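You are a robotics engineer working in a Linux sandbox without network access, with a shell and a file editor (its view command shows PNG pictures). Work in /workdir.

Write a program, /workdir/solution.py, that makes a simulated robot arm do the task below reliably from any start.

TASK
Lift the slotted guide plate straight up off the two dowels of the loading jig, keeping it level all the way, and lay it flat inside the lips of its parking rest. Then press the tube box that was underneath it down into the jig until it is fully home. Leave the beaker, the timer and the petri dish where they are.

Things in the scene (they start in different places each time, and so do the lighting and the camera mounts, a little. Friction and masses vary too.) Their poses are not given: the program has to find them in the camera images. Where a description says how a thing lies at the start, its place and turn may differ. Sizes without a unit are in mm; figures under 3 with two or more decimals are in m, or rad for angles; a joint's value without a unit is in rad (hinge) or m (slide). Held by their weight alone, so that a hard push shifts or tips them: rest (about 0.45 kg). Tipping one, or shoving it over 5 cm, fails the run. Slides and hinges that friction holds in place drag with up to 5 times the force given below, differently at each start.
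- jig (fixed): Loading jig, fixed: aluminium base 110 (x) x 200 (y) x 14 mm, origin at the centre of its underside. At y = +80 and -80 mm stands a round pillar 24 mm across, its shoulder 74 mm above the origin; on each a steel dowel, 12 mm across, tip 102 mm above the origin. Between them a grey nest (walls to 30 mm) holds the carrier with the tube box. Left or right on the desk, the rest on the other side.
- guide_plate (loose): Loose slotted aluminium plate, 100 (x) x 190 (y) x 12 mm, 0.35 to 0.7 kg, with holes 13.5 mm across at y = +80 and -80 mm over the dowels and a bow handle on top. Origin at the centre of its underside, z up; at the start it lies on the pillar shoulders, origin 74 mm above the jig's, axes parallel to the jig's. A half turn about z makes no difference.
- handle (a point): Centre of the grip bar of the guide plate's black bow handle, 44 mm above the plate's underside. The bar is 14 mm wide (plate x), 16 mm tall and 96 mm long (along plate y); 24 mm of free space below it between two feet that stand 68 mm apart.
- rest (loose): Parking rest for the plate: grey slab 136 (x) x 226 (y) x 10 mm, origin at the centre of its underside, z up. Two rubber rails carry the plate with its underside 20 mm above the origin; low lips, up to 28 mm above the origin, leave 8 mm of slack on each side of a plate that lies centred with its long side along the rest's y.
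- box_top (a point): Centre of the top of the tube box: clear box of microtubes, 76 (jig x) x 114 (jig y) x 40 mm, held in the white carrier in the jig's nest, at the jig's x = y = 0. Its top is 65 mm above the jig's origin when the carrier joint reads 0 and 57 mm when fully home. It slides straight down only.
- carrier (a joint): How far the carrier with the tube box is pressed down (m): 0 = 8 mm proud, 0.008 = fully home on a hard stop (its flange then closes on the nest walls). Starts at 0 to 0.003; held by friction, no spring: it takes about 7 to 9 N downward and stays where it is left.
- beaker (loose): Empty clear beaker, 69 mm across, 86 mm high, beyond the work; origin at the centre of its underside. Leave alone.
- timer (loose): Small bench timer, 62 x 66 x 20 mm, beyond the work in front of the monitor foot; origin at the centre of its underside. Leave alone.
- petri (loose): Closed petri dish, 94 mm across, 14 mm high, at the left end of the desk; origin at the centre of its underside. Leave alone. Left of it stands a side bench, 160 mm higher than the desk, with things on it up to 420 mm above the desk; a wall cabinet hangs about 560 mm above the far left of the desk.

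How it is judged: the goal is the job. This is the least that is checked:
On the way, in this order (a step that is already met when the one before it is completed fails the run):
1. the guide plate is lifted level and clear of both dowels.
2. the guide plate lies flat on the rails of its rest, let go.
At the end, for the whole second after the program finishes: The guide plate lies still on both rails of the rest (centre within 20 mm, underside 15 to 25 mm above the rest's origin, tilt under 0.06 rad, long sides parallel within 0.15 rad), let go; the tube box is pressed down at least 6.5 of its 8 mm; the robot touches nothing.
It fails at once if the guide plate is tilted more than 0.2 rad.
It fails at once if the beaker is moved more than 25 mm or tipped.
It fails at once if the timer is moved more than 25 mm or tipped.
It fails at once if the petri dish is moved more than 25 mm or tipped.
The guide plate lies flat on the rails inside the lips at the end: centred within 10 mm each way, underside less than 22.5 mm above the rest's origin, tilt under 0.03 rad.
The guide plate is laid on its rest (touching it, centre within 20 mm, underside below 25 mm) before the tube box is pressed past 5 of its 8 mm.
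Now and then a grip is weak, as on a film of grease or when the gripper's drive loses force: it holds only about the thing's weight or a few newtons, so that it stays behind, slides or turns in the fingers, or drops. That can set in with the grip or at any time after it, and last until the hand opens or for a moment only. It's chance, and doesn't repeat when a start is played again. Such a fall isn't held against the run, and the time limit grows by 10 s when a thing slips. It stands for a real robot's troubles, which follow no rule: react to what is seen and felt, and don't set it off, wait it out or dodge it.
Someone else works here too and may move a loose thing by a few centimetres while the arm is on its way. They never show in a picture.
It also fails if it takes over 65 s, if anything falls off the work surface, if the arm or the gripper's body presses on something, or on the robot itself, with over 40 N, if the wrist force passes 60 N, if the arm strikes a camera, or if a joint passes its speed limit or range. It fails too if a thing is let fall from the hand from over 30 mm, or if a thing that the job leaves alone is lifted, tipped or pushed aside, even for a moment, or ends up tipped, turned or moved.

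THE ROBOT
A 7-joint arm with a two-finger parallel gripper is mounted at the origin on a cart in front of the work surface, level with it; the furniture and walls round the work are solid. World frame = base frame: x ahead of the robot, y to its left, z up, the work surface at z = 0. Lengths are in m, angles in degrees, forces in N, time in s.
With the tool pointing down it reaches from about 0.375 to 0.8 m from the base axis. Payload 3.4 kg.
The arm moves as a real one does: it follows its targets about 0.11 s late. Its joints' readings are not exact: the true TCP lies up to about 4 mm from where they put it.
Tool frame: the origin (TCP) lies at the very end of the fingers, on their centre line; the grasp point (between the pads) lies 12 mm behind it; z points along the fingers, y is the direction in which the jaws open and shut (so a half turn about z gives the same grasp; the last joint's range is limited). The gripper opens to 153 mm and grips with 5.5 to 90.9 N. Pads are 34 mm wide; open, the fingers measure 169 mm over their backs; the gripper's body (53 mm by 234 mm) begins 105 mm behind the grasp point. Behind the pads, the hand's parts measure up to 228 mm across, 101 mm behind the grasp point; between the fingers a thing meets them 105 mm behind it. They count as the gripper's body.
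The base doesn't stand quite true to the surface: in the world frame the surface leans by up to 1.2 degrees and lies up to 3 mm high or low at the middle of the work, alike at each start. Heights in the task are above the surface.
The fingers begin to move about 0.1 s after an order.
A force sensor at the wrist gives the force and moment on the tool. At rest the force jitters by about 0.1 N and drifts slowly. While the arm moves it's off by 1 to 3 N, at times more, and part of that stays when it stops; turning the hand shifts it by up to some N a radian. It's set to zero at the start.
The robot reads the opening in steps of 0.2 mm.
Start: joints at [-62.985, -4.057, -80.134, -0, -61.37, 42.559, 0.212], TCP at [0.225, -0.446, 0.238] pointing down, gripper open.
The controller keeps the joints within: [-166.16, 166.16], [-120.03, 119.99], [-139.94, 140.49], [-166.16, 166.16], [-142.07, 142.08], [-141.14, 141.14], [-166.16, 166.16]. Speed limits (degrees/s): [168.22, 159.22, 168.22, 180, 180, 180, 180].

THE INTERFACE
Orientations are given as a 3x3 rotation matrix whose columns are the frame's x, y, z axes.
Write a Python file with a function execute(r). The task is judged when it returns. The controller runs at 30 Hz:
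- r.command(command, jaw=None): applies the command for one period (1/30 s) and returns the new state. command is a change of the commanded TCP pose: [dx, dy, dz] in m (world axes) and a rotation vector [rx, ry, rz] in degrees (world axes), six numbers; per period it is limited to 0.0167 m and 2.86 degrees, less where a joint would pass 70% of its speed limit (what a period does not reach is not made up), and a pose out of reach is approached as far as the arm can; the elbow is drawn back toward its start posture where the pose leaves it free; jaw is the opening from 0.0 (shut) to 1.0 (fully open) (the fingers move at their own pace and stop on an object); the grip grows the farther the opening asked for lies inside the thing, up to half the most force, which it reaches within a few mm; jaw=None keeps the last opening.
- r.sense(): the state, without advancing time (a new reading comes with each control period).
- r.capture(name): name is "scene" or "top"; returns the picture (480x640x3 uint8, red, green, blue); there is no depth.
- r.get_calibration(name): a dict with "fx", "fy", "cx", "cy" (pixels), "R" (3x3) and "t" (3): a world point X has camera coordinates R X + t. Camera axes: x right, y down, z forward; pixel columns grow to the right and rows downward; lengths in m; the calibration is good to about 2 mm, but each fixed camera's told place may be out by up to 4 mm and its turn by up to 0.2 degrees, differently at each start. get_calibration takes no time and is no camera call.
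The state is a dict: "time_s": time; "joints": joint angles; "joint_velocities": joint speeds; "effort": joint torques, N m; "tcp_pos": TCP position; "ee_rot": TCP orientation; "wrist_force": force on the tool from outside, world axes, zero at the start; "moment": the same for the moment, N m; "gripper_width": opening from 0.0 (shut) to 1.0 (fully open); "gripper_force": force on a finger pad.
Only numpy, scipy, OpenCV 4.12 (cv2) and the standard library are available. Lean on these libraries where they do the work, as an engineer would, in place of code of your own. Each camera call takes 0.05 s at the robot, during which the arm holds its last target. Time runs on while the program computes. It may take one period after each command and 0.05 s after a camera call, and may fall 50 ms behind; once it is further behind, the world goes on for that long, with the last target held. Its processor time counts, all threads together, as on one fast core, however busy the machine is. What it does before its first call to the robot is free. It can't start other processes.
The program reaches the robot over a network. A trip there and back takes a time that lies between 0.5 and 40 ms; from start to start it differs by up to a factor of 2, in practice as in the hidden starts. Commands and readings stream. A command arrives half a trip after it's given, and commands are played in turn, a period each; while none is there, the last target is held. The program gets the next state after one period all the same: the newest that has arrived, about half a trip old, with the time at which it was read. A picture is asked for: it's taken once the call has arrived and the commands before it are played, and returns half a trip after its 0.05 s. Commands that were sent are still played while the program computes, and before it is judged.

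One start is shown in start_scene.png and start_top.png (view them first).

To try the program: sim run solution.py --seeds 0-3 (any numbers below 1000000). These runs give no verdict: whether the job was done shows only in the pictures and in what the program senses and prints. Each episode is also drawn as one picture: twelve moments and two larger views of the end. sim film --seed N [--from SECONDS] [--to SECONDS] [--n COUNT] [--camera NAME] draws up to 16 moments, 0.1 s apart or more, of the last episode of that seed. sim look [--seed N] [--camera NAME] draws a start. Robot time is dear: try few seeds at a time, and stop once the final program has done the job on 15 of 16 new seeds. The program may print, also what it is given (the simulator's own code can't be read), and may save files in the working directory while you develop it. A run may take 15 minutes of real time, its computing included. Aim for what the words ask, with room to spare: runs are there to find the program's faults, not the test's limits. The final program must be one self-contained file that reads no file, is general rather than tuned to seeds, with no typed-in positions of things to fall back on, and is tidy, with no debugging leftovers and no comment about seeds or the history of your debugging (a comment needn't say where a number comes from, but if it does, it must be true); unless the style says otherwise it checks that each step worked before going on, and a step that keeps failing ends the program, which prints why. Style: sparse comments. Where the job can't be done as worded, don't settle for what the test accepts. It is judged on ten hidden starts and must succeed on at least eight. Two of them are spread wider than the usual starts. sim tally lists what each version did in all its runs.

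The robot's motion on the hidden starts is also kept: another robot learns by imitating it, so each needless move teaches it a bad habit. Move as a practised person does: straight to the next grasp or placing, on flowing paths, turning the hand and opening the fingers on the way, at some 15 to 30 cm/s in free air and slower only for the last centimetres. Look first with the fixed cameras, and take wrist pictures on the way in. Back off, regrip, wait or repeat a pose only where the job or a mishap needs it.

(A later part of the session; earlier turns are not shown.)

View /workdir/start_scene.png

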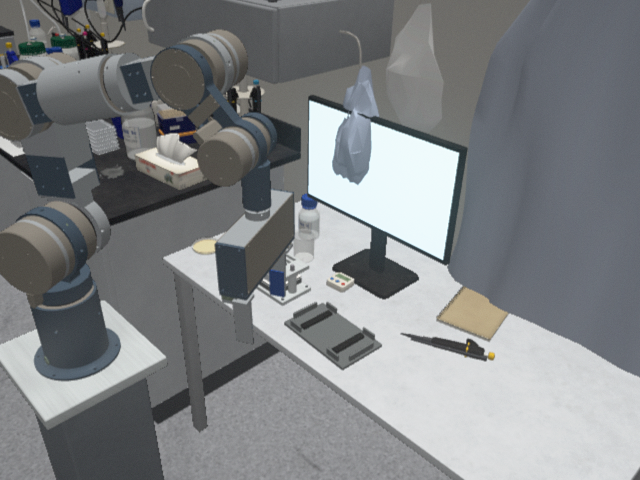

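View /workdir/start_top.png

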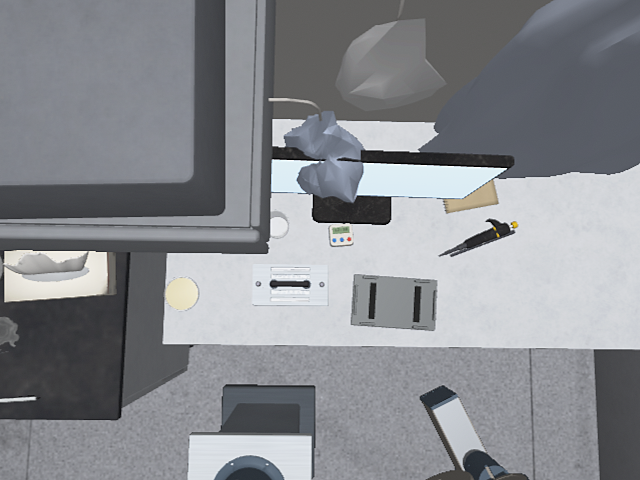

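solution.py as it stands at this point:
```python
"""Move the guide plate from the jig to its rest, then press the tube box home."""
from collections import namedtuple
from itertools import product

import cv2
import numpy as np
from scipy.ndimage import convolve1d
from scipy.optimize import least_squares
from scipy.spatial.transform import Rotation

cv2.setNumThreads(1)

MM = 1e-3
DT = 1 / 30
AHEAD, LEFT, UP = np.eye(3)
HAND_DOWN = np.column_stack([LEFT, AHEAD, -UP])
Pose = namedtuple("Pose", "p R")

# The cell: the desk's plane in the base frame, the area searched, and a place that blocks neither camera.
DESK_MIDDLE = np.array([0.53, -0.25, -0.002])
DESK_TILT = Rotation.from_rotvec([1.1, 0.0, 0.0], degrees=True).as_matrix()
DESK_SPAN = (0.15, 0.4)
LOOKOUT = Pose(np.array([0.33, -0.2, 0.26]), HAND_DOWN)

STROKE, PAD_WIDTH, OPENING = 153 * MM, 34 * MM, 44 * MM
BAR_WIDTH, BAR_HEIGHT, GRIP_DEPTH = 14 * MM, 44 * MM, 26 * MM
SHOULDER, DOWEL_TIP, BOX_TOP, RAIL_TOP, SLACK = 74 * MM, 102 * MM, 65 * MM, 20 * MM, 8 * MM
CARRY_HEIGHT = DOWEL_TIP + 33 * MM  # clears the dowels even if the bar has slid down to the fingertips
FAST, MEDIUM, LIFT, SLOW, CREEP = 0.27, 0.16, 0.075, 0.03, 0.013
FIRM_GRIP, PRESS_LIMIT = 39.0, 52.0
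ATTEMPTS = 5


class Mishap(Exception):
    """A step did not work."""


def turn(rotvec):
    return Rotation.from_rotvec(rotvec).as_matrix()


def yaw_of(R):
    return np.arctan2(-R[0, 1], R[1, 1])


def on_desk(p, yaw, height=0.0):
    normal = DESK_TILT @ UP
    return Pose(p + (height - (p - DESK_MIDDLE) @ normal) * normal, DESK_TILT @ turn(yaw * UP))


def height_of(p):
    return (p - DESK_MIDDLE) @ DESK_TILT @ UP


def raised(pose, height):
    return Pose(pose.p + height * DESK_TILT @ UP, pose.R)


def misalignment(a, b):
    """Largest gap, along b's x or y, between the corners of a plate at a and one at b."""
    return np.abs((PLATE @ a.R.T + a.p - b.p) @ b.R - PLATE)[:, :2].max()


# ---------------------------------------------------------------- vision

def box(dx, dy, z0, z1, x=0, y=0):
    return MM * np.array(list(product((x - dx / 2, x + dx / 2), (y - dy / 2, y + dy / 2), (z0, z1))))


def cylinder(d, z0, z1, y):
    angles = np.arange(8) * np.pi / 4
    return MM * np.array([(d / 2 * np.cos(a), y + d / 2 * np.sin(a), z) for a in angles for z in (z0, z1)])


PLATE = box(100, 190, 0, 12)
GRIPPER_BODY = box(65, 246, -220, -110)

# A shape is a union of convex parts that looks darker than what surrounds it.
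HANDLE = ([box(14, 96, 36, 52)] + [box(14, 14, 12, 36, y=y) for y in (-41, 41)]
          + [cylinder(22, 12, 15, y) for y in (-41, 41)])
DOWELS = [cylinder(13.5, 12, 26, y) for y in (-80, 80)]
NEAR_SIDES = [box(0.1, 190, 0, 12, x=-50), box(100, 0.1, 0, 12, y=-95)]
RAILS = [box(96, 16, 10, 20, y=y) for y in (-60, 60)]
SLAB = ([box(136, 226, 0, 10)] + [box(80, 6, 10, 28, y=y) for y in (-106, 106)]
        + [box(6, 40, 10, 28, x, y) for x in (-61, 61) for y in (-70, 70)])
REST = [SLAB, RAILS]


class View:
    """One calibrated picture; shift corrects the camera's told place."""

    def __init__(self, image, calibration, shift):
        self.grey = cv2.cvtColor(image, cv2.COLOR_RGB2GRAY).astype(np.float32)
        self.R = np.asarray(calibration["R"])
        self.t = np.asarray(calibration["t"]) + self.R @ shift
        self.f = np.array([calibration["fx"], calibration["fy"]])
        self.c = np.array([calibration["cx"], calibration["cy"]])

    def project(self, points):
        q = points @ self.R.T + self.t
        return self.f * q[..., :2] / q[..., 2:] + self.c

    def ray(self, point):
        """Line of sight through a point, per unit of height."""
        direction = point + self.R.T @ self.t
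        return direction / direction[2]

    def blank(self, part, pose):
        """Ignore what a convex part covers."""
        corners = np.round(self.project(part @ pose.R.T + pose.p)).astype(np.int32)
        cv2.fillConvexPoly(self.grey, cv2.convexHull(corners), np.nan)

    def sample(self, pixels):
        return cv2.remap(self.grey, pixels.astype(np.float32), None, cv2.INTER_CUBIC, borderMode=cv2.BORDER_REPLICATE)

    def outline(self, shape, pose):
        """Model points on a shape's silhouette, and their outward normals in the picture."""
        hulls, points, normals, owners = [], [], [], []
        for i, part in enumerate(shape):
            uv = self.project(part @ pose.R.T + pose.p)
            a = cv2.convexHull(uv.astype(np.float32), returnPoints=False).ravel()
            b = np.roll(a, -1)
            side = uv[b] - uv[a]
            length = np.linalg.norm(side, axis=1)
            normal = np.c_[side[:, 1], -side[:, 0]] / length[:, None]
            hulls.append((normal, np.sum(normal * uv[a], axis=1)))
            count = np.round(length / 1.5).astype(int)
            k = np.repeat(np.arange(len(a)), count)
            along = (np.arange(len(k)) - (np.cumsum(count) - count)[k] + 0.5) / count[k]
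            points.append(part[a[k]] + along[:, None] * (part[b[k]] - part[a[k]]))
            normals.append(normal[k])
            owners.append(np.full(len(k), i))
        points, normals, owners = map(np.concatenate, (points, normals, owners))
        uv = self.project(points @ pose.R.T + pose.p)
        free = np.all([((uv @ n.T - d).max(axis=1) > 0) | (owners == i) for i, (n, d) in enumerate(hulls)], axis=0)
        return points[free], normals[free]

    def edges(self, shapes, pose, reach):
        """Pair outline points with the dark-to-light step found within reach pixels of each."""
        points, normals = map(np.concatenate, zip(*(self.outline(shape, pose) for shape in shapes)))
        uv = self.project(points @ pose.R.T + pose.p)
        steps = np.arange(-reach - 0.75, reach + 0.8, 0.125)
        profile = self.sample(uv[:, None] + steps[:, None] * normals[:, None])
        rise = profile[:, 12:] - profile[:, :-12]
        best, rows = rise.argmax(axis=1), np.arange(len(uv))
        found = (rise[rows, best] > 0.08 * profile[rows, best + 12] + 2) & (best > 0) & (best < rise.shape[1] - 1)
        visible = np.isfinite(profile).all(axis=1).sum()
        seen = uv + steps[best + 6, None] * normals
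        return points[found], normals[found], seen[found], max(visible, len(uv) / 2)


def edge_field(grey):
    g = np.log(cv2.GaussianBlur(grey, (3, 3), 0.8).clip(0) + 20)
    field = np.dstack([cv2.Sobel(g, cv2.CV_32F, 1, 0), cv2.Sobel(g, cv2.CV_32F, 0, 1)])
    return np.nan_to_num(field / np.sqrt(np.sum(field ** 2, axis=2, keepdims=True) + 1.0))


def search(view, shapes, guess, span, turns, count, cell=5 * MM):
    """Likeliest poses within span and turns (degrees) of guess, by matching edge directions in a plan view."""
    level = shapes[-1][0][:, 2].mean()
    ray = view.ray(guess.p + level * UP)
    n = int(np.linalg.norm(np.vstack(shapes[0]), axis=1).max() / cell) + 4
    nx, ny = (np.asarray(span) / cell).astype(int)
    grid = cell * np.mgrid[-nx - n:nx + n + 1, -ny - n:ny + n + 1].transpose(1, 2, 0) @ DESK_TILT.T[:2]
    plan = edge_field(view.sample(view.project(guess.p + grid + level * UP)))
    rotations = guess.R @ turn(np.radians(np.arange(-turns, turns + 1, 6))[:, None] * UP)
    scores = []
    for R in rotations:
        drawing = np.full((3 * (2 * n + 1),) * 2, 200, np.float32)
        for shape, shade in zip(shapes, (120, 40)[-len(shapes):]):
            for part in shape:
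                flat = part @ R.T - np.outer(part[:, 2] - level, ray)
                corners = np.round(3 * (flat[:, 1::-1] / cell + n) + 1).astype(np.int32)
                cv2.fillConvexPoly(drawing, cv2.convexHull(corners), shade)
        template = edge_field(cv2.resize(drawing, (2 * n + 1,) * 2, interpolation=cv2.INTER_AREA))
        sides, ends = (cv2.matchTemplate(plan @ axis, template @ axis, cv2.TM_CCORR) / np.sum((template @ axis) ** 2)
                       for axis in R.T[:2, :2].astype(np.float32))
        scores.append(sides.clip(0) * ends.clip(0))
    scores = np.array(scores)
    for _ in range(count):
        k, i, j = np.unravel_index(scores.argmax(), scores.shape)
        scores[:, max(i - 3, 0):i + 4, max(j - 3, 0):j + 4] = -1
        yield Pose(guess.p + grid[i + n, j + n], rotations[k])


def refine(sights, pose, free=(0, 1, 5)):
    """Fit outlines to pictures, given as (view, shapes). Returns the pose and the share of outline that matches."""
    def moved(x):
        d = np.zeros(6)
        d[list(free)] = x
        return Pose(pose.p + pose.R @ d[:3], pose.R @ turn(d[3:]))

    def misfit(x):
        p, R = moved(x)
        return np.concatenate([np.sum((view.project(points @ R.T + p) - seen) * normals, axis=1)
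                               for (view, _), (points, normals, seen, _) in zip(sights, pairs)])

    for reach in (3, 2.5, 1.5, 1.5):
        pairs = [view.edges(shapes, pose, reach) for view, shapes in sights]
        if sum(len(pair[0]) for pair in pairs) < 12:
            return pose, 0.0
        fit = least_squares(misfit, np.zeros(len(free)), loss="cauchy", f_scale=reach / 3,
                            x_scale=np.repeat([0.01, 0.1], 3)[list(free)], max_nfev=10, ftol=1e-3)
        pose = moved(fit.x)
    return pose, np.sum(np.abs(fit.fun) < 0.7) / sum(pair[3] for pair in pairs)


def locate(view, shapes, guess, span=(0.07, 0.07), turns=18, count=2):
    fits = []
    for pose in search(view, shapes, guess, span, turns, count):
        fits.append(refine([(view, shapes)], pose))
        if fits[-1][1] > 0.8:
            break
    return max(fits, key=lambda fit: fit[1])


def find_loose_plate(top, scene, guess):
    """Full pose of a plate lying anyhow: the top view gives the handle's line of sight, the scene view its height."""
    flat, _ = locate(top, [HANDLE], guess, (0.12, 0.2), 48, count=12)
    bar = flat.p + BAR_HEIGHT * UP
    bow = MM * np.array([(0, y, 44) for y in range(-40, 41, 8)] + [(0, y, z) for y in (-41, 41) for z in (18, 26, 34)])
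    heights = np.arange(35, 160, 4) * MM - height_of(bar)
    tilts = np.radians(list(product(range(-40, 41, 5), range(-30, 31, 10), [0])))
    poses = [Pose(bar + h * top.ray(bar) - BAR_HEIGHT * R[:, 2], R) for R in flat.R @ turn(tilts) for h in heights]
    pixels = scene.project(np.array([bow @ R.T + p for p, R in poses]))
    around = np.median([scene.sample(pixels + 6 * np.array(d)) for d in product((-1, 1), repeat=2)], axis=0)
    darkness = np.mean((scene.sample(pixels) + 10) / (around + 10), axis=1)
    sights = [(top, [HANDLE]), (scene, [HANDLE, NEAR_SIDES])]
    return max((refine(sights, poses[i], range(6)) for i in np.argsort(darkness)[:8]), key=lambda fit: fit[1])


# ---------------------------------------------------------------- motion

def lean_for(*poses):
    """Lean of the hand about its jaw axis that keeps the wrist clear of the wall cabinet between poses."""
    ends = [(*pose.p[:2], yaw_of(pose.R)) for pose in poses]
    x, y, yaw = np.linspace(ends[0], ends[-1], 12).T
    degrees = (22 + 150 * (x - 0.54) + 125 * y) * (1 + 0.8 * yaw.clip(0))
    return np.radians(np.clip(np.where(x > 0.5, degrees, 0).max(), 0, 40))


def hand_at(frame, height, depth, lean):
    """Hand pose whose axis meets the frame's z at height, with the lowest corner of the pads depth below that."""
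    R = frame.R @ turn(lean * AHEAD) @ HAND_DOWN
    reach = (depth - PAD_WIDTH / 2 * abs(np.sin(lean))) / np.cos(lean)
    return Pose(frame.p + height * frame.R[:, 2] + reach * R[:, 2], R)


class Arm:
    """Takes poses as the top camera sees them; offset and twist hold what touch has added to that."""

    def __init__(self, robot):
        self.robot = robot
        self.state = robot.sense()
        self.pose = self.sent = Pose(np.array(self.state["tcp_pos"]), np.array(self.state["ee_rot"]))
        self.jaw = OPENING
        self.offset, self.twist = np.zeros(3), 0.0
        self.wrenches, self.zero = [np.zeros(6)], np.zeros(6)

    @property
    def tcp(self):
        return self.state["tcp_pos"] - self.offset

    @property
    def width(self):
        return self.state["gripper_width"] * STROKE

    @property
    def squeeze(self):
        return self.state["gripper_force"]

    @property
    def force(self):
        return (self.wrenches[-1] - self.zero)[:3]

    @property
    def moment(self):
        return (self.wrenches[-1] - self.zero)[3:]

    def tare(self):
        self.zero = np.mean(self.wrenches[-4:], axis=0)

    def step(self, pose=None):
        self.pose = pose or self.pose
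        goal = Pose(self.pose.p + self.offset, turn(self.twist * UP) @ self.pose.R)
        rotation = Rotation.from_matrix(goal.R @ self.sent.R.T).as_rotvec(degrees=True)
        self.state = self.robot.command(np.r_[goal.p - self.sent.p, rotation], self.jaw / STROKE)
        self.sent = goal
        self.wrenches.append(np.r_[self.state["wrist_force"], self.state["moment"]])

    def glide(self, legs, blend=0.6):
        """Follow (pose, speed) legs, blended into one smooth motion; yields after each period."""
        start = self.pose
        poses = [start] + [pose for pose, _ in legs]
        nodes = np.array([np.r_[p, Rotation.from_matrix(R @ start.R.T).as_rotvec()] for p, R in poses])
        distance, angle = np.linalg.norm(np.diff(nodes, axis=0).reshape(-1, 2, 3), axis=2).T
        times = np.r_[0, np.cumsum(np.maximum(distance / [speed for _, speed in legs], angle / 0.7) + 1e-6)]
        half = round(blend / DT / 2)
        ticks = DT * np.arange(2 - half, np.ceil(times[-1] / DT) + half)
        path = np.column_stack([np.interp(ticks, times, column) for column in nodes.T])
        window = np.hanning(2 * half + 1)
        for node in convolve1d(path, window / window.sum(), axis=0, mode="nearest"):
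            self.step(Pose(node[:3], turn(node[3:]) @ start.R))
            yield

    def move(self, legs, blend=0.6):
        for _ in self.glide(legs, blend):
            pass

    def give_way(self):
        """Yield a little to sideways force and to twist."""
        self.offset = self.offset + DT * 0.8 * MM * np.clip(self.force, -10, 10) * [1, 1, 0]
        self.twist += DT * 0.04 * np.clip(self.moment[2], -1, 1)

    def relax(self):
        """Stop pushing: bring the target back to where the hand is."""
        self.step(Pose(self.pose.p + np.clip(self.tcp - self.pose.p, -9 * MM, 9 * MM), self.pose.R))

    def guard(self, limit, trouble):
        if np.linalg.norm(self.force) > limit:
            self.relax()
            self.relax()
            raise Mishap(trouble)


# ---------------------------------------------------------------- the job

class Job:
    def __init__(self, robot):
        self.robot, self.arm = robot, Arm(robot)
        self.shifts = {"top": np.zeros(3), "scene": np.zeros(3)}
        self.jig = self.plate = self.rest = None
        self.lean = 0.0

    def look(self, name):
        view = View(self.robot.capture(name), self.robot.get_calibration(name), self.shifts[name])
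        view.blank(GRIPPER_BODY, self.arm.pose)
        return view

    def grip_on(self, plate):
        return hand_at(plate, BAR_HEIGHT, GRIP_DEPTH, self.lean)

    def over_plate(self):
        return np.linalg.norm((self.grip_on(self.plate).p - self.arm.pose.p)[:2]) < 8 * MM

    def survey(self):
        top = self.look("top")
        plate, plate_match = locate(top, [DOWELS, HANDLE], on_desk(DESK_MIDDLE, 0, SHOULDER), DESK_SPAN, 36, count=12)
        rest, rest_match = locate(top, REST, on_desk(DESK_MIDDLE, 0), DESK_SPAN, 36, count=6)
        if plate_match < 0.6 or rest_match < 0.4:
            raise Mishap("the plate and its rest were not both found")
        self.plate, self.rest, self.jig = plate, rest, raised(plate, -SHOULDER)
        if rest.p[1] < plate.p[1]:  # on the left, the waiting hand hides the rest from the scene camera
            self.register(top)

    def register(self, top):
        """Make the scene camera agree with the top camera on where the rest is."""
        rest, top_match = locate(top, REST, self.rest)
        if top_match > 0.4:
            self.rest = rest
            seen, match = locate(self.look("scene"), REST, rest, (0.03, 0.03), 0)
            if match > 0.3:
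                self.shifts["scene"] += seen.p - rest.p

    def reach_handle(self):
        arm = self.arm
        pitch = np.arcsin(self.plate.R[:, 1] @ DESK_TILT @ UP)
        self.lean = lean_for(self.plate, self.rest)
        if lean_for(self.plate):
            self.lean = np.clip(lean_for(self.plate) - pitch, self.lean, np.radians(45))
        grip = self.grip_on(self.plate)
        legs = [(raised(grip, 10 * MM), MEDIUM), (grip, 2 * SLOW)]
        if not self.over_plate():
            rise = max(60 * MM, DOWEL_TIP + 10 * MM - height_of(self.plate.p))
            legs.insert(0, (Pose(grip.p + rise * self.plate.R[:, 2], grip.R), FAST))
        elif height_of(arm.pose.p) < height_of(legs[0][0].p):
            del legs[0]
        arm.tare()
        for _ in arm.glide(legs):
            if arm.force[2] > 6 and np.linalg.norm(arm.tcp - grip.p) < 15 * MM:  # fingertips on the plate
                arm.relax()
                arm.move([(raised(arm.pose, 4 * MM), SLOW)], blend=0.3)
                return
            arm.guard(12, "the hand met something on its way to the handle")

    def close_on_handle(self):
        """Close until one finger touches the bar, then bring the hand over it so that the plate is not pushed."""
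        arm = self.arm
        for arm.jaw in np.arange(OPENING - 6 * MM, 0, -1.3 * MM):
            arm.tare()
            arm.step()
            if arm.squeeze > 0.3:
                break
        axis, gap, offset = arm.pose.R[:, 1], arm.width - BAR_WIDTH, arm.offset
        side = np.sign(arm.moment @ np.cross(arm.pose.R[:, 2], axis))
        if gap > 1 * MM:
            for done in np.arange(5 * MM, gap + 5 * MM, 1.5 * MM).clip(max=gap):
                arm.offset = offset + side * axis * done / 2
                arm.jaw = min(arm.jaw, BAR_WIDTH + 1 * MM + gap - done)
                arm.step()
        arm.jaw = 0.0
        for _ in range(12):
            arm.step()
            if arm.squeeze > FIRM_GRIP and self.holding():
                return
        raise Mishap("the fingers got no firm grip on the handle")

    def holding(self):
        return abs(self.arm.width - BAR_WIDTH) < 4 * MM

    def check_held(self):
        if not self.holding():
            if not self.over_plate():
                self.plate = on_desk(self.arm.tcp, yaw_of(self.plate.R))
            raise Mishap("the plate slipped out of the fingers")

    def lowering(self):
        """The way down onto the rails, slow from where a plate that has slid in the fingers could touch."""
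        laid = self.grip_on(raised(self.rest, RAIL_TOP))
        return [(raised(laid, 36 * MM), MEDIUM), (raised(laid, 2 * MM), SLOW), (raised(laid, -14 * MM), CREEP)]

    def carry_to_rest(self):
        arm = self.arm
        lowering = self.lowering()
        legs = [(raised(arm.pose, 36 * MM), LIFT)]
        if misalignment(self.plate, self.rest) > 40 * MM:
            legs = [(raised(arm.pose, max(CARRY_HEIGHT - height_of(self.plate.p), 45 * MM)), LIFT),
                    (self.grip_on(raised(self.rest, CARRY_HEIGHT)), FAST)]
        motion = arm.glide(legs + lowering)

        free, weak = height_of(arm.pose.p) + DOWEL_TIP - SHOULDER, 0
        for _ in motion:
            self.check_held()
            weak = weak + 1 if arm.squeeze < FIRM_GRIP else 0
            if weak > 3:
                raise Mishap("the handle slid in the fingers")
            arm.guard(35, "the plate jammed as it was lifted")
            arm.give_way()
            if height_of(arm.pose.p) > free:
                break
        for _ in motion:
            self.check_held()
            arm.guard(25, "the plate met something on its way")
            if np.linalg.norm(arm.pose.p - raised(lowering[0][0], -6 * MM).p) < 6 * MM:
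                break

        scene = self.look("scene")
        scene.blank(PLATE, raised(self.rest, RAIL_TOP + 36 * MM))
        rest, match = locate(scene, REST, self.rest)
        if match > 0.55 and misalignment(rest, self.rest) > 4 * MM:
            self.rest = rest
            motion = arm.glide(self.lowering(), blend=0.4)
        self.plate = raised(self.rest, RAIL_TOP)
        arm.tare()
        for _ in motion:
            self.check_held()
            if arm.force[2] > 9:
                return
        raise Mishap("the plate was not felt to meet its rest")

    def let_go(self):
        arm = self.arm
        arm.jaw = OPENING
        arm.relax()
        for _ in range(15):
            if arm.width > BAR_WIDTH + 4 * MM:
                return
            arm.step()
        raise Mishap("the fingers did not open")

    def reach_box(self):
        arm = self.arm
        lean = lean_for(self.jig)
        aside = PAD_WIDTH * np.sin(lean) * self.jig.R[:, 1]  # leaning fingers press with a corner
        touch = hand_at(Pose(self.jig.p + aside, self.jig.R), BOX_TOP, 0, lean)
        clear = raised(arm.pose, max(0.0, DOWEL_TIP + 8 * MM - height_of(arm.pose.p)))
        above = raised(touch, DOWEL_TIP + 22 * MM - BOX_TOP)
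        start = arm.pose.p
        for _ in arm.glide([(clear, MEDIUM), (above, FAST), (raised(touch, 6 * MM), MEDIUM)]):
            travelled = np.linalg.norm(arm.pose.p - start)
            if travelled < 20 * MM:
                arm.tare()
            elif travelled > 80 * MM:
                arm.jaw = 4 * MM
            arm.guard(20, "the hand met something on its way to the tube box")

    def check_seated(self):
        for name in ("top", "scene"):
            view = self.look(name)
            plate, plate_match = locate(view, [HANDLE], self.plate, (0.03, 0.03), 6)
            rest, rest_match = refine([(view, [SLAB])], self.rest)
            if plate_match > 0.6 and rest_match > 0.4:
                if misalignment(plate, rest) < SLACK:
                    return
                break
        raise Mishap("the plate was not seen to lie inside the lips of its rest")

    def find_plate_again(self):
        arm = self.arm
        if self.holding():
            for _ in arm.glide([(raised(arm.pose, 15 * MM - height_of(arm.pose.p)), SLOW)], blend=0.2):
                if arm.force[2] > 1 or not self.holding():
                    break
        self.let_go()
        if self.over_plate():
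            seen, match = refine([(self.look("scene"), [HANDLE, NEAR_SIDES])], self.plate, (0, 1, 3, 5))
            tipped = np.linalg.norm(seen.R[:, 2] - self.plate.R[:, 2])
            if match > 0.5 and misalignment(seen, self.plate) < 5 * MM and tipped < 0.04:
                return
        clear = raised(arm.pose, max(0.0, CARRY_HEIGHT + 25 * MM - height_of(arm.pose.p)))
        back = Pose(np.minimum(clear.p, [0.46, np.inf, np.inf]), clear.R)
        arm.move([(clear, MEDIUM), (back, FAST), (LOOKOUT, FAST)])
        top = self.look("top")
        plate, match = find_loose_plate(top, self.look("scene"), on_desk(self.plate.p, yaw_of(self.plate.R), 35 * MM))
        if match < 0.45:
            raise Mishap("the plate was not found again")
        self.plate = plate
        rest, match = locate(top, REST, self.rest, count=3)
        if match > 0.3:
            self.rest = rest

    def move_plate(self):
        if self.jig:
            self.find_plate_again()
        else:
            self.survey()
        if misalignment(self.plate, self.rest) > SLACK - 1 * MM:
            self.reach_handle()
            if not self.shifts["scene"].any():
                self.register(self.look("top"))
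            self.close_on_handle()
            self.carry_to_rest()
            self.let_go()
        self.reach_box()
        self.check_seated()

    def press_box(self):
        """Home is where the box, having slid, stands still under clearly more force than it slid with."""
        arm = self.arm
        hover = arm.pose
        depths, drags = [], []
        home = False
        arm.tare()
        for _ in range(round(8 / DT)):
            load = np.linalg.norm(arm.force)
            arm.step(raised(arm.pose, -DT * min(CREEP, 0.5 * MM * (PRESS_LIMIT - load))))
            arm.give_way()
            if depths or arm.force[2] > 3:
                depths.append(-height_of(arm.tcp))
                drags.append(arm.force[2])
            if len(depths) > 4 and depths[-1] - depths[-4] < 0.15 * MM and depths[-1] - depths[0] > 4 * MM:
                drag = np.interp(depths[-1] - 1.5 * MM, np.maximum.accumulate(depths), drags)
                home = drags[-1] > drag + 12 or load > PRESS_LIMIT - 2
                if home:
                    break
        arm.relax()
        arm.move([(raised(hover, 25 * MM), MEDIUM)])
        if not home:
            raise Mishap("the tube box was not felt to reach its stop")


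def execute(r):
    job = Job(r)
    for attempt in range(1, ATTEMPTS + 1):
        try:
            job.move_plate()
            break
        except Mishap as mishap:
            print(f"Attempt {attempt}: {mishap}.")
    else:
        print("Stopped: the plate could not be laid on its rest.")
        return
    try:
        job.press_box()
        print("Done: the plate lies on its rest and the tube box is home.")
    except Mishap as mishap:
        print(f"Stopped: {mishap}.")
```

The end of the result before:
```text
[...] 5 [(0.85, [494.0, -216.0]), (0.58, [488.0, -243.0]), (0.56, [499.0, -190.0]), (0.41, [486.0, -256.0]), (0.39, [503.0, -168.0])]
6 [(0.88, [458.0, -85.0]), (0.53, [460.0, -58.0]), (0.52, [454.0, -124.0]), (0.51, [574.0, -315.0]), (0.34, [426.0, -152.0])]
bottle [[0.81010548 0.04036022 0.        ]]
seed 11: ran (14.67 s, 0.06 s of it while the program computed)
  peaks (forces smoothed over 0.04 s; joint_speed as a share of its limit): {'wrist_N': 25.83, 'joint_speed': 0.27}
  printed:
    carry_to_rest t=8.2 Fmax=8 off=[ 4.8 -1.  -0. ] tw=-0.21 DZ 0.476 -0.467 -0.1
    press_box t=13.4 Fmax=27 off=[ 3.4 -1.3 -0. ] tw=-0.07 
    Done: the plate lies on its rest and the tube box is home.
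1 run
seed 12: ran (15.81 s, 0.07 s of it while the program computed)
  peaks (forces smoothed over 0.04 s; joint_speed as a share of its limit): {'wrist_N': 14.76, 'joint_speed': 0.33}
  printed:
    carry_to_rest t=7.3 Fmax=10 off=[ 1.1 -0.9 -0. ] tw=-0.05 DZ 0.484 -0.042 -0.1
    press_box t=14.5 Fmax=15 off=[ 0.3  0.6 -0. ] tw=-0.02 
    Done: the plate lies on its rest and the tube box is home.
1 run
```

```bash
cd /workdir; cat > e7.py <<'E'
exec(open('ed.py').read())
rep('''                if misalignment(plate, rest) < SLACK:
                    return
''','''                error = misalignment(plate, rest)
                if error < SLACK:
                    print(f"The plate lies inside the lips, its corners within {error / MM:.1f} mm of centred.")
                    return
''')
rep('''            raise Mishap("the tube box was not felt to reach its stop")
''','''            raise Mishap("the tube box was not felt to reach its stop")
        print(f"The tube box is home: it slid {(depths[-1] - depths[0]) / MM:.1f} mm at {drag:.0f} N"
              f" and stood still at {drags[-1]:.0f} N.")
''')
rep('''        print("Done: the plate lies on its rest and the tube box is home.")\n''','')
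rep('''        for arm.jaw in np.arange(OPENING - 6 * MM, 0, -1.3 * MM):
''','''        for jaw in np.arange(OPENING - 6 * MM, 0, -1.3 * MM):
            arm.jaw = jaw
''')
rep('''    def carry_to_rest(self):
        arm = self.arm
        lowering = self.lowering()
''','''    def carry_to_rest(self):
        """One motion, watched in three stages: off the dowels, across, and down onto the rails."""
        arm = self.arm
        lowering = self.lowering()
''')
s=s.replace("raised(laid, 36 * MM)","raised(laid, HOVER)").replace("raised(arm.pose, 36 * MM)","raised(arm.pose, HOVER)").replace("RAIL_TOP + 36 * MM","RAIL_TOP + HOVER")
rep("FAST, MEDIUM, LIFT","HOVER = 36 * MM\nFAST, MEDIUM, LIFT")
rep('''        scene = self.look("scene")
''','''        scene = self.look("scene")  # the rest may have been moved meanwhile
''')
rep('''    def find_plate_again(self):
''','''    def find_plate_again(self):
        """Set the plate down if it is still held, then look; step out of the cameras' way only if it has moved."""
''')
open('solution.py','w').write(s)
E
python3 e7.py; cat solution.py; awk 'length>120' solution.py; sim run solution.py --seeds 100-103
```

```text
"""Move the guide plate from the jig to its rest, then press the tube box home."""
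from collections import namedtuple
from itertools import product

import cv2
import numpy as np
from scipy.ndimage import convolve1d
from scipy.optimize import least_squares
from scipy.spatial.transform import Rotation

cv2.setNumThreads(1)

MM = 1e-3
DT = 1 / 30
AHEAD, LEFT, UP = np.eye(3)
HAND_DOWN = np.column_stack([LEFT, AHEAD, -UP])
Pose = namedtuple("Pose", "p R")

# The cell: the desk's plane in the base frame, the area searched, and a place that blocks neither camera.
DESK_MIDDLE = np.array([0.53, -0.25, -0.002])
DESK_TILT = Rotation.from_rotvec([1.1, 0.0, 0.0], degrees=True).as_matrix()
DESK_SPAN = (0.15, 0.4)
LOOKOUT = Pose(np.array([0.33, -0.2, 0.26]), HAND_DOWN)

STROKE, PAD_WIDTH, OPENING = 153 * MM, 34 * MM, 44 * MM
BAR_WIDTH, BAR_HEIGHT, GRIP_DEPTH = 14 * MM, 44 * MM, 26 * MM
SHOULDER, DOWEL_TIP, BOX_TOP, RAIL_TOP, SLACK = 74 * MM, 102 * MM, 65 * MM, 20 * MM, 8 * MM
CARRY_HEIGHT = DOWEL_TIP + 33 * MM  # clears the dowels even if the bar has slid down to the fingertips
HOVER = 36 * MM
FAST, MEDIUM, LIFT, SLOW, CREEP = 0.27, 0.16, 0.075, 0.03, 0.013
FIRM_GRIP, PRESS_LIMIT = 39.0, 52.0
ATTEMPTS = 5


class Mishap(Exception):
    """A step did not work."""


def turn(rotvec):
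    return Rotation.from_rotvec(rotvec).as_matrix()


def yaw_of(R):
    return np.arctan2(-R[0, 1], R[1, 1])


def on_desk(p, yaw, height=0.0):
    normal = DESK_TILT @ UP
    return Pose(p + (height - (p - DESK_MIDDLE) @ normal) * normal, DESK_TILT @ turn(yaw * UP))


def height_of(p):
    return (p - DESK_MIDDLE) @ DESK_TILT @ UP


def raised(pose, height):
    return Pose(pose.p + height * DESK_TILT @ UP, pose.R)


def misalignment(a, b):
    """Largest gap, along b's x or y, between the corners of a plate at a and one at b."""
    return np.abs((PLATE @ a.R.T + a.p - b.p) @ b.R - PLATE)[:, :2].max()


# ---------------------------------------------------------------- vision

def box(dx, dy, z0, z1, x=0, y=0):
    return MM * np.array(list(product((x - dx / 2, x + dx / 2), (y - dy / 2, y + dy / 2), (z0, z1))))


def cylinder(d, z0, z1, y):
    angles = np.arange(8) * np.pi / 4
    return MM * np.array([(d / 2 * np.cos(a), y + d / 2 * np.sin(a), z) for a in angles for z in (z0, z1)])


PLATE = box(100, 190, 0, 12)
GRIPPER_BODY = box(65, 246, -220, -110)

# A shape is a union of convex parts that looks darker than what surrounds it.
HANDLE = ([box(14, 96, 36, 52)] + [box(14, 14, 12, 36, y=y) for y in (-41, 41)]
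          + [cylinder(22, 12, 15, y) for y in (-41, 41)])
DOWELS = [cylinder(13.5, 12, 26, y) for y in (-80, 80)]
NEAR_SIDES = [box(0.1, 190, 0, 12, x=-50), box(100, 0.1, 0, 12, y=-95)]
RAILS = [box(96, 16, 10, 20, y=y) for y in (-60, 60)]
SLAB = ([box(136, 226, 0, 10)] + [box(80, 6, 10, 28, y=y) for y in (-106, 106)]
        + [box(6, 40, 10, 28, x, y) for x in (-61, 61) for y in (-70, 70)])
REST = [SLAB, RAILS]


class View:
    """One calibrated picture; shift corrects the camera's told place."""

    def __init__(self, image, calibration, shift):
        self.grey = cv2.cvtColor(image, cv2.COLOR_RGB2GRAY).astype(np.float32)
        self.R = np.asarray(calibration["R"])
        self.t = np.asarray(calibration["t"]) + self.R @ shift
        self.f = np.array([calibration["fx"], calibration["fy"]])
        self.c = np.array([calibration["cx"], calibration["cy"]])

    def project(self, points):
        q = points @ self.R.T + self.t
        return self.f * q[..., :2] / q[..., 2:] + self.c

    def ray(self, point):
        """Line of sight through a point, per unit of height."""
        direction = point + self.R.T @ self.t
        return direction / direction[2]

    def blank(self, part, pose):
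        """Ignore what a convex part covers."""
        corners = np.round(self.project(part @ pose.R.T + pose.p)).astype(np.int32)
        cv2.fillConvexPoly(self.grey, cv2.convexHull(corners), np.nan)

    def sample(self, pixels):
        return cv2.remap(self.grey, pixels.astype(np.float32), None, cv2.INTER_CUBIC, borderMode=cv2.BORDER_REPLICATE)

    def outline(self, shape, pose):
        """Model points on a shape's silhouette, and their outward normals in the picture."""
        hulls, points, normals, owners = [], [], [], []
        for i, part in enumerate(shape):
            uv = self.project(part @ pose.R.T + pose.p)
            a = cv2.convexHull(uv.astype(np.float32), returnPoints=False).ravel()
            b = np.roll(a, -1)
            side = uv[b] - uv[a]
            length = np.linalg.norm(side, axis=1)
            normal = np.c_[side[:, 1], -side[:, 0]] / length[:, None]
            hulls.append((normal, np.sum(normal * uv[a], axis=1)))
            count = np.round(length / 1.5).astype(int)
            k = np.repeat(np.arange(len(a)), count)
            along = (np.arange(len(k)) - (np.cumsum(count) - count)[k] + 0.5) / count[k]
            points.append(part[a[k]] + along[:, None] * (part[b[k]] - part[a[k]]))
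            normals.append(normal[k])
            owners.append(np.full(len(k), i))
        points, normals, owners = map(np.concatenate, (points, normals, owners))
        uv = self.project(points @ pose.R.T + pose.p)
        free = np.all([((uv @ n.T - d).max(axis=1) > 0) | (owners == i) for i, (n, d) in enumerate(hulls)], axis=0)
        return points[free], normals[free]

    def edges(self, shapes, pose, reach):
        """Pair outline points with the dark-to-light step found within reach pixels of each."""
        points, normals = map(np.concatenate, zip(*(self.outline(shape, pose) for shape in shapes)))
        uv = self.project(points @ pose.R.T + pose.p)
        steps = np.arange(-reach - 0.75, reach + 0.8, 0.125)
        profile = self.sample(uv[:, None] + steps[:, None] * normals[:, None])
        rise = profile[:, 12:] - profile[:, :-12]
        best, rows = rise.argmax(axis=1), np.arange(len(uv))
        found = (rise[rows, best] > 0.08 * profile[rows, best + 12] + 2) & (best > 0) & (best < rise.shape[1] - 1)
        visible = np.isfinite(profile).all(axis=1).sum()
        seen = uv + steps[best + 6, None] * normals
        return points[found], normals[found], seen[found], max(visible, len(uv) / 2)


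def edge_field(grey):
    g = np.log(cv2.GaussianBlur(grey, (3, 3), 0.8).clip(0) + 20)
    field = np.dstack([cv2.Sobel(g, cv2.CV_32F, 1, 0), cv2.Sobel(g, cv2.CV_32F, 0, 1)])
    return np.nan_to_num(field / np.sqrt(np.sum(field ** 2, axis=2, keepdims=True) + 1.0))


def search(view, shapes, guess, span, turns, count, cell=5 * MM):
    """Likeliest poses within span and turns (degrees) of guess, by matching edge directions in a plan view."""
    level = shapes[-1][0][:, 2].mean()
    ray = view.ray(guess.p + level * UP)
    n = int(np.linalg.norm(np.vstack(shapes[0]), axis=1).max() / cell) + 4
    nx, ny = (np.asarray(span) / cell).astype(int)
    grid = cell * np.mgrid[-nx - n:nx + n + 1, -ny - n:ny + n + 1].transpose(1, 2, 0) @ DESK_TILT.T[:2]
    plan = edge_field(view.sample(view.project(guess.p + grid + level * UP)))
    rotations = guess.R @ turn(np.radians(np.arange(-turns, turns + 1, 6))[:, None] * UP)
    scores = []
    for R in rotations:
        drawing = np.full((3 * (2 * n + 1),) * 2, 200, np.float32)
        for shape, shade in zip(shapes, (120, 40)[-len(shapes):]):
            for part in shape:
                flat = part @ R.T - np.outer(part[:, 2] - level, ray)
                corners = np.round(3 * (flat[:, 1::-1] / cell + n) + 1).astype(np.int32)
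                cv2.fillConvexPoly(drawing, cv2.convexHull(corners), shade)
        template = edge_field(cv2.resize(drawing, (2 * n + 1,) * 2, interpolation=cv2.INTER_AREA))
        sides, ends = (cv2.matchTemplate(plan @ axis, template @ axis, cv2.TM_CCORR) / np.sum((template @ axis) ** 2)
                       for axis in R.T[:2, :2].astype(np.float32))
        scores.append(sides.clip(0) * ends.clip(0))
    scores = np.array(scores)
    for _ in range(count):
        k, i, j = np.unravel_index(scores.argmax(), scores.shape)
        scores[:, max(i - 3, 0):i + 4, max(j - 3, 0):j + 4] = -1
        yield Pose(guess.p + grid[i + n, j + n], rotations[k])


def refine(sights, pose, free=(0, 1, 5)):
    """Fit outlines to pictures, given as (view, shapes). Returns the pose and the share of outline that matches."""
    def moved(x):
        d = np.zeros(6)
        d[list(free)] = x
        return Pose(pose.p + pose.R @ d[:3], pose.R @ turn(d[3:]))

    def misfit(x):
        p, R = moved(x)
        return np.concatenate([np.sum((view.project(points @ R.T + p) - seen) * normals, axis=1)
                               for (view, _), (points, normals, seen, _) in zip(sights, pairs)])

    for reach in (3, 2.5, 1.5, 1.5):
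        pairs = [view.edges(shapes, pose, reach) for view, shapes in sights]
        if sum(len(pair[0]) for pair in pairs) < 12:
            return pose, 0.0
        fit = least_squares(misfit, np.zeros(len(free)), loss="cauchy", f_scale=reach / 3,
                            x_scale=np.repeat([0.01, 0.1], 3)[list(free)], max_nfev=10, ftol=1e-3)
        pose = moved(fit.x)
    return pose, np.sum(np.abs(fit.fun) < 0.7) / sum(pair[3] for pair in pairs)


def locate(view, shapes, guess, span=(0.07, 0.07), turns=18, count=2):
    fits = []
    for pose in search(view, shapes, guess, span, turns, count):
        fits.append(refine([(view, shapes)], pose))
        if fits[-1][1] > 0.8:
            break
    return max(fits, key=lambda fit: fit[1])


def find_loose_plate(top, scene, guess):
    """Full pose of a plate lying anyhow: the top view gives the handle's line of sight, the scene view its height."""
    flat, _ = locate(top, [HANDLE], guess, (0.12, 0.2), 48, count=12)
    bar = flat.p + BAR_HEIGHT * UP
    bow = MM * np.array([(0, y, 44) for y in range(-40, 41, 8)] + [(0, y, z) for y in (-41, 41) for z in (18, 26, 34)])
    heights = np.arange(35, 160, 4) * MM - height_of(bar)
    tilts = np.radians(list(product(range(-40, 41, 5), range(-30, 31, 10), [0])))
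    poses = [Pose(bar + h * top.ray(bar) - BAR_HEIGHT * R[:, 2], R) for R in flat.R @ turn(tilts) for h in heights]
    pixels = scene.project(np.array([bow @ R.T + p for p, R in poses]))
    around = np.median([scene.sample(pixels + 6 * np.array(d)) for d in product((-1, 1), repeat=2)], axis=0)
    darkness = np.mean((scene.sample(pixels) + 10) / (around + 10), axis=1)
    sights = [(top, [HANDLE]), (scene, [HANDLE, NEAR_SIDES])]
    return max((refine(sights, poses[i], range(6)) for i in np.argsort(darkness)[:8]), key=lambda fit: fit[1])


# ---------------------------------------------------------------- motion

def lean_for(*poses):
    """Lean of the hand about its jaw axis that keeps the wrist clear of the wall cabinet between poses."""
    ends = [(*pose.p[:2], yaw_of(pose.R)) for pose in poses]
    x, y, yaw = np.linspace(ends[0], ends[-1], 12).T
    degrees = (22 + 150 * (x - 0.54) + 125 * y) * (1 + 0.8 * yaw.clip(0))
    return np.radians(np.clip(np.where(x > 0.5, degrees, 0).max(), 0, 40))


def hand_at(frame, height, depth, lean):
    """Hand pose whose axis meets the frame's z at height, with the lowest corner of the pads depth below that."""
    R = frame.R @ turn(lean * AHEAD) @ HAND_DOWN
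    reach = (depth - PAD_WIDTH / 2 * abs(np.sin(lean))) / np.cos(lean)
    return Pose(frame.p + height * frame.R[:, 2] + reach * R[:, 2], R)


class Arm:
    """Takes poses as the top camera sees them; offset and twist hold what touch has added to that."""

    def __init__(self, robot):
        self.robot = robot
        self.state = robot.sense()
        self.pose = self.sent = Pose(np.array(self.state["tcp_pos"]), np.array(self.state["ee_rot"]))
        self.jaw = OPENING
        self.offset, self.twist = np.zeros(3), 0.0
        self.wrenches, self.zero = [np.zeros(6)], np.zeros(6)

    @property
    def tcp(self):
        return self.state["tcp_pos"] - self.offset

    @property
    def width(self):
        return self.state["gripper_width"] * STROKE

    @property
    def squeeze(self):
        return self.state["gripper_force"]

    @property
    def force(self):
        return (self.wrenches[-1] - self.zero)[:3]

    @property
    def moment(self):
        return (self.wrenches[-1] - self.zero)[3:]

    def tare(self):
        self.zero = np.mean(self.wrenches[-4:], axis=0)

    def step(self, pose=None):
        self.pose = pose or self.pose
        goal = Pose(self.pose.p + self.offset, turn(self.twist * UP) @ self.pose.R)
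        rotation = Rotation.from_matrix(goal.R @ self.sent.R.T).as_rotvec(degrees=True)
        self.state = self.robot.command(np.r_[goal.p - self.sent.p, rotation], self.jaw / STROKE)
        self.sent = goal
        self.wrenches.append(np.r_[self.state["wrist_force"], self.state["moment"]])

    def glide(self, legs, blend=0.6):
        """Follow (pose, speed) legs, blended into one smooth motion; yields after each period."""
        start = self.pose
        poses = [start] + [pose for pose, _ in legs]
        nodes = np.array([np.r_[p, Rotation.from_matrix(R @ start.R.T).as_rotvec()] for p, R in poses])
        distance, angle = np.linalg.norm(np.diff(nodes, axis=0).reshape(-1, 2, 3), axis=2).T
        times = np.r_[0, np.cumsum(np.maximum(distance / [speed for _, speed in legs], angle / 0.7) + 1e-6)]
        half = round(blend / DT / 2)
        ticks = DT * np.arange(2 - half, np.ceil(times[-1] / DT) + half)
        path = np.column_stack([np.interp(ticks, times, column) for column in nodes.T])
        window = np.hanning(2 * half + 1)
        for node in convolve1d(path, window / window.sum(), axis=0, mode="nearest"):
            self.step(Pose(node[:3], turn(node[3:]) @ start.R))
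            yield

    def move(self, legs, blend=0.6):
        for _ in self.glide(legs, blend):
            pass

    def give_way(self):
        """Yield a little to sideways force and to twist."""
        self.offset = self.offset + DT * 0.8 * MM * np.clip(self.force, -10, 10) * [1, 1, 0]
        self.twist += DT * 0.04 * np.clip(self.moment[2], -1, 1)

    def relax(self):
        """Stop pushing: bring the target back to where the hand is."""
        self.step(Pose(self.pose.p + np.clip(self.tcp - self.pose.p, -9 * MM, 9 * MM), self.pose.R))

    def guard(self, limit, trouble):
        if np.linalg.norm(self.force) > limit:
            self.relax()
            self.relax()
            raise Mishap(trouble)


# ---------------------------------------------------------------- the job

class Job:
    def __init__(self, robot):
        self.robot, self.arm = robot, Arm(robot)
        self.shifts = {"top": np.zeros(3), "scene": np.zeros(3)}
        self.jig = self.plate = self.rest = None
        self.lean = 0.0

    def look(self, name):
        view = View(self.robot.capture(name), self.robot.get_calibration(name), self.shifts[name])
        view.blank(GRIPPER_BODY, self.arm.pose)
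        return view

    def grip_on(self, plate):
        return hand_at(plate, BAR_HEIGHT, GRIP_DEPTH, self.lean)

    def over_plate(self):
        return np.linalg.norm((self.grip_on(self.plate).p - self.arm.pose.p)[:2]) < 8 * MM

    def survey(self):
        top = self.look("top")
        plate, plate_match = locate(top, [DOWELS, HANDLE], on_desk(DESK_MIDDLE, 0, SHOULDER), DESK_SPAN, 36, count=12)
        rest, rest_match = locate(top, REST, on_desk(DESK_MIDDLE, 0), DESK_SPAN, 36, count=6)
        if plate_match < 0.6 or rest_match < 0.4:
            raise Mishap("the plate and its rest were not both found")
        self.plate, self.rest, self.jig = plate, rest, raised(plate, -SHOULDER)
        if rest.p[1] < plate.p[1]:  # on the left, the waiting hand hides the rest from the scene camera
            self.register(top)

    def register(self, top):
        """Make the scene camera agree with the top camera on where the rest is."""
        rest, top_match = locate(top, REST, self.rest)
        if top_match > 0.4:
            self.rest = rest
            seen, match = locate(self.look("scene"), REST, rest, (0.03, 0.03), 0)
            if match > 0.3:
                self.shifts["scene"] += seen.p - rest.p

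    def reach_handle(self):
        arm = self.arm
        pitch = np.arcsin(self.plate.R[:, 1] @ DESK_TILT @ UP)
        self.lean = lean_for(self.plate, self.rest)
        if lean_for(self.plate):
            self.lean = np.clip(lean_for(self.plate) - pitch, self.lean, np.radians(45))
        grip = self.grip_on(self.plate)
        legs = [(raised(grip, 10 * MM), MEDIUM), (grip, 2 * SLOW)]
        if not self.over_plate():
            rise = max(60 * MM, DOWEL_TIP + 10 * MM - height_of(self.plate.p))
            legs.insert(0, (Pose(grip.p + rise * self.plate.R[:, 2], grip.R), FAST))
        elif height_of(arm.pose.p) < height_of(legs[0][0].p):
            del legs[0]
        arm.tare()
        for _ in arm.glide(legs):
            if arm.force[2] > 6 and np.linalg.norm(arm.tcp - grip.p) < 15 * MM:  # fingertips on the plate
                arm.relax()
                arm.move([(raised(arm.pose, 4 * MM), SLOW)], blend=0.3)
                return
            arm.guard(12, "the hand met something on its way to the handle")

    def close_on_handle(self):
        """Close until one finger touches the bar, then bring the hand over it so that the plate is not pushed."""
        arm = self.arm
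        for jaw in np.arange(OPENING - 6 * MM, 0, -1.3 * MM):
            arm.jaw = jaw
            arm.tare()
            arm.step()
            if arm.squeeze > 0.3:
                break
        axis, gap, offset = arm.pose.R[:, 1], arm.width - BAR_WIDTH, arm.offset
        side = np.sign(arm.moment @ np.cross(arm.pose.R[:, 2], axis))
        if gap > 1 * MM:
            for done in np.arange(5 * MM, gap + 5 * MM, 1.5 * MM).clip(max=gap):
                arm.offset = offset + side * axis * done / 2
                arm.jaw = min(arm.jaw, BAR_WIDTH + 1 * MM + gap - done)
                arm.step()
        arm.jaw = 0.0
        for _ in range(12):
            arm.step()
            if arm.squeeze > FIRM_GRIP and self.holding():
                return
        raise Mishap("the fingers got no firm grip on the handle")

    def holding(self):
        return abs(self.arm.width - BAR_WIDTH) < 4 * MM

    def check_held(self):
        if not self.holding():
            if not self.over_plate():
                self.plate = on_desk(self.arm.tcp, yaw_of(self.plate.R))
            raise Mishap("the plate slipped out of the fingers")

    def lowering(self):
        """The way down onto the rails, slow from where a plate that has slid in the fingers could touch."""
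        laid = self.grip_on(raised(self.rest, RAIL_TOP))
        return [(raised(laid, HOVER), MEDIUM), (raised(laid, 2 * MM), SLOW), (raised(laid, -14 * MM), CREEP)]

    def carry_to_rest(self):
        """One motion, watched in three stages: off the dowels, across, and down onto the rails."""
        arm = self.arm
        lowering = self.lowering()
        legs = [(raised(arm.pose, HOVER), LIFT)]
        if misalignment(self.plate, self.rest) > 40 * MM:
            legs = [(raised(arm.pose, max(CARRY_HEIGHT - height_of(self.plate.p), 45 * MM)), LIFT),
                    (self.grip_on(raised(self.rest, CARRY_HEIGHT)), FAST)]
        motion = arm.glide(legs + lowering)

        free, weak = height_of(arm.pose.p) + DOWEL_TIP - SHOULDER, 0
        for _ in motion:
            self.check_held()
            weak = weak + 1 if arm.squeeze < FIRM_GRIP else 0
            if weak > 3:
                raise Mishap("the handle slid in the fingers")
            arm.guard(35, "the plate jammed as it was lifted")
            arm.give_way()
            if height_of(arm.pose.p) > free:
                break
        for _ in motion:
            self.check_held()
            arm.guard(25, "the plate met something on its way")
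            if np.linalg.norm(arm.pose.p - raised(lowering[0][0], -6 * MM).p) < 6 * MM:
                break

        scene = self.look("scene")  # the rest may have been moved meanwhile
        scene.blank(PLATE, raised(self.rest, RAIL_TOP + HOVER))
        rest, match = locate(scene, REST, self.rest)
        if match > 0.55 and misalignment(rest, self.rest) > 4 * MM:
            self.rest = rest
            motion = arm.glide(self.lowering(), blend=0.4)
        self.plate = raised(self.rest, RAIL_TOP)
        arm.tare()
        for _ in motion:
            self.check_held()
            if arm.force[2] > 9:
                return
        raise Mishap("the plate was not felt to meet its rest")

    def let_go(self):
        arm = self.arm
        arm.jaw = OPENING
        arm.relax()
        for _ in range(15):
            if arm.width > BAR_WIDTH + 4 * MM:
                return
            arm.step()
        raise Mishap("the fingers did not open")

    def reach_box(self):
        arm = self.arm
        lean = lean_for(self.jig)
        aside = PAD_WIDTH * np.sin(lean) * self.jig.R[:, 1]  # leaning fingers press with a corner
        touch = hand_at(Pose(self.jig.p + aside, self.jig.R), BOX_TOP, 0, lean)
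        clear = raised(arm.pose, max(0.0, DOWEL_TIP + 8 * MM - height_of(arm.pose.p)))
        above = raised(touch, DOWEL_TIP + 22 * MM - BOX_TOP)
        start = arm.pose.p
        for _ in arm.glide([(clear, MEDIUM), (above, FAST), (raised(touch, 6 * MM), MEDIUM)]):
            travelled = np.linalg.norm(arm.pose.p - start)
            if travelled < 20 * MM:
                arm.tare()
            elif travelled > 80 * MM:
                arm.jaw = 4 * MM
            arm.guard(20, "the hand met something on its way to the tube box")

    def check_seated(self):
        for name in ("top", "scene"):
            view = self.look(name)
            plate, plate_match = locate(view, [HANDLE], self.plate, (0.03, 0.03), 6)
            rest, rest_match = refine([(view, [SLAB])], self.rest)
            if plate_match > 0.6 and rest_match > 0.4:
                error = misalignment(plate, rest)
                if error < SLACK:
                    print(f"The plate lies inside the lips, its corners within {error / MM:.1f} mm of centred.")
                    return
                break
        raise Mishap("the plate was not seen to lie inside the lips of its rest")

    def find_plate_again(self):
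        """Set the plate down if it is still held, then look; step out of the cameras' way only if it has moved."""
        arm = self.arm
        if self.holding():
            for _ in arm.glide([(raised(arm.pose, 15 * MM - height_of(arm.pose.p)), SLOW)], blend=0.2):
                if arm.force[2] > 1 or not self.holding():
                    break
        self.let_go()
        if self.over_plate():
            seen, match = refine([(self.look("scene"), [HANDLE, NEAR_SIDES])], self.plate, (0, 1, 3, 5))
            tipped = np.linalg.norm(seen.R[:, 2] - self.plate.R[:, 2])
            if match > 0.5 and misalignment(seen, self.plate) < 5 * MM and tipped < 0.04:
                return
        clear = raised(arm.pose, max(0.0, CARRY_HEIGHT + 25 * MM - height_of(arm.pose.p)))
        back = Pose(np.minimum(clear.p, [0.46, np.inf, np.inf]), clear.R)
        arm.move([(clear, MEDIUM), (back, FAST), (LOOKOUT, FAST)])
        top = self.look("top")
        plate, match = find_loose_plate(top, self.look("scene"), on_desk(self.plate.p, yaw_of(self.plate.R), 35 * MM))
        if match < 0.45:
            raise Mishap("the plate was not found again")
        self.plate = plate
        rest, match = locate(top, REST, self.rest, count=3)
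        if match > 0.3:
            self.rest = rest

    def move_plate(self):
        if self.jig:
            self.find_plate_again()
        else:
            self.survey()
        if misalignment(self.plate, self.rest) > SLACK - 1 * MM:
            self.reach_handle()
            if not self.shifts["scene"].any():
                self.register(self.look("top"))
            self.close_on_handle()
            self.carry_to_rest()
            self.let_go()
        self.reach_box()
        self.check_seated()

    def press_box(self):
        """Home is where the box, having slid, stands still under clearly more force than it slid with."""
        arm = self.arm
        hover = arm.pose
        depths, drags = [], []
        home = False
        arm.tare()
        for _ in range(round(8 / DT)):
            load = np.linalg.norm(arm.force)
            arm.step(raised(arm.pose, -DT * min(CREEP, 0.5 * MM * (PRESS_LIMIT - load))))
            arm.give_way()
            if depths or arm.force[2] > 3:
                depths.append(-height_of(arm.tcp))
                drags.append(arm.force[2])
            if len(depths) > 4 and depths[-1] - depths[-4] < 0.15 * MM and depths[-1] - depths[0] > 4 * MM:
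                drag = np.interp(depths[-1] - 1.5 * MM, np.maximum.accumulate(depths), drags)
                home = drags[-1] > drag + 12 or load > PRESS_LIMIT - 2
                if home:
                    break
        arm.relax()
        arm.move([(raised(hover, 25 * MM), MEDIUM)])
        if not home:
            raise Mishap("the tube box was not felt to reach its stop")
        print(f"The tube box is home: it slid {(depths[-1] - depths[0]) / MM:.1f} mm at {drag:.0f} N"
              f" and stood still at {drags[-1]:.0f} N.")


def execute(r):
    job = Job(r)
    for attempt in range(1, ATTEMPTS + 1):
        try:
            job.move_plate()
            break
        except Mishap as mishap:
            print(f"Attempt {attempt}: {mishap}.")
    else:
        print("Stopped: the plate could not be laid on its rest.")
        return
    try:
        job.press_box()
    except Mishap as mishap:
        print(f"Stopped: {mishap}.")
seed 100: ran (14.22 s, 0.05 s of it while the program computed)
  peaks (forces smoothed over 0.04 s; joint_speed as a share of its limit): {'wrist_N': 37.84, 'joint_speed': 0.31}
  printed:
    The plate lies inside the lips, its corners within 5.3 mm of centred.
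    The tube box is home: it slid 5.6 mm at 11 N and stood still at 36 N.
seed 101: ran (13.91 s, 0.11 s of it while the program computed)
  peaks (forces smoothed over 0.04 s; joint_speed as a share of its limit): {'wrist_N': 32.48, 'joint_speed': 0.22}
  printed:
    The plate lies inside the lips, its corners within 1.2 mm of centred.
    The tube box is home: it slid 5.5 mm at 9 N and stood still at 30 N.
seed 102: ran (14.34 s, 0.07 s of it while the program computed)
  peaks (forces smoothed over 0.04 s; joint_speed as a share of its limit): {'wrist_N': 37.95, 'joint_speed': 0.28}; upsets: ['rest was moved 26 mm at 1.6 s']
  printed:
    The plate lies inside the lips, its corners within 2.0 mm of centred.
    The tube box is home: it slid 5.8 mm at 11 N and stood still at 36 N.
seed 103: ran (12.94 s, 0.07 s of it while the program computed)
  peaks (forces smoothed over 0.04 s; joint_speed as a share of its limit): {'wrist_N': 35.25, 'joint_speed': 0.22}; upsets: ['rest was moved 18 mm at 1.7 s']
  printed:
    The plate lies inside the lips, its corners within 0.4 mm of centred.
    The tube box is home: it slid 7.3 mm at 11 N and stood still at 33 N.
seed 100 drawn, picture: /workdir/pics/film_45_100.png
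seed 101 drawn, picture: /workdir/pics/film_45_101.png
seed 102 drawn, picture: /workdir/pics/film_45_102.png
seed 103 drawn, picture: /workdir/pics/film_45_103.png
4 run
```

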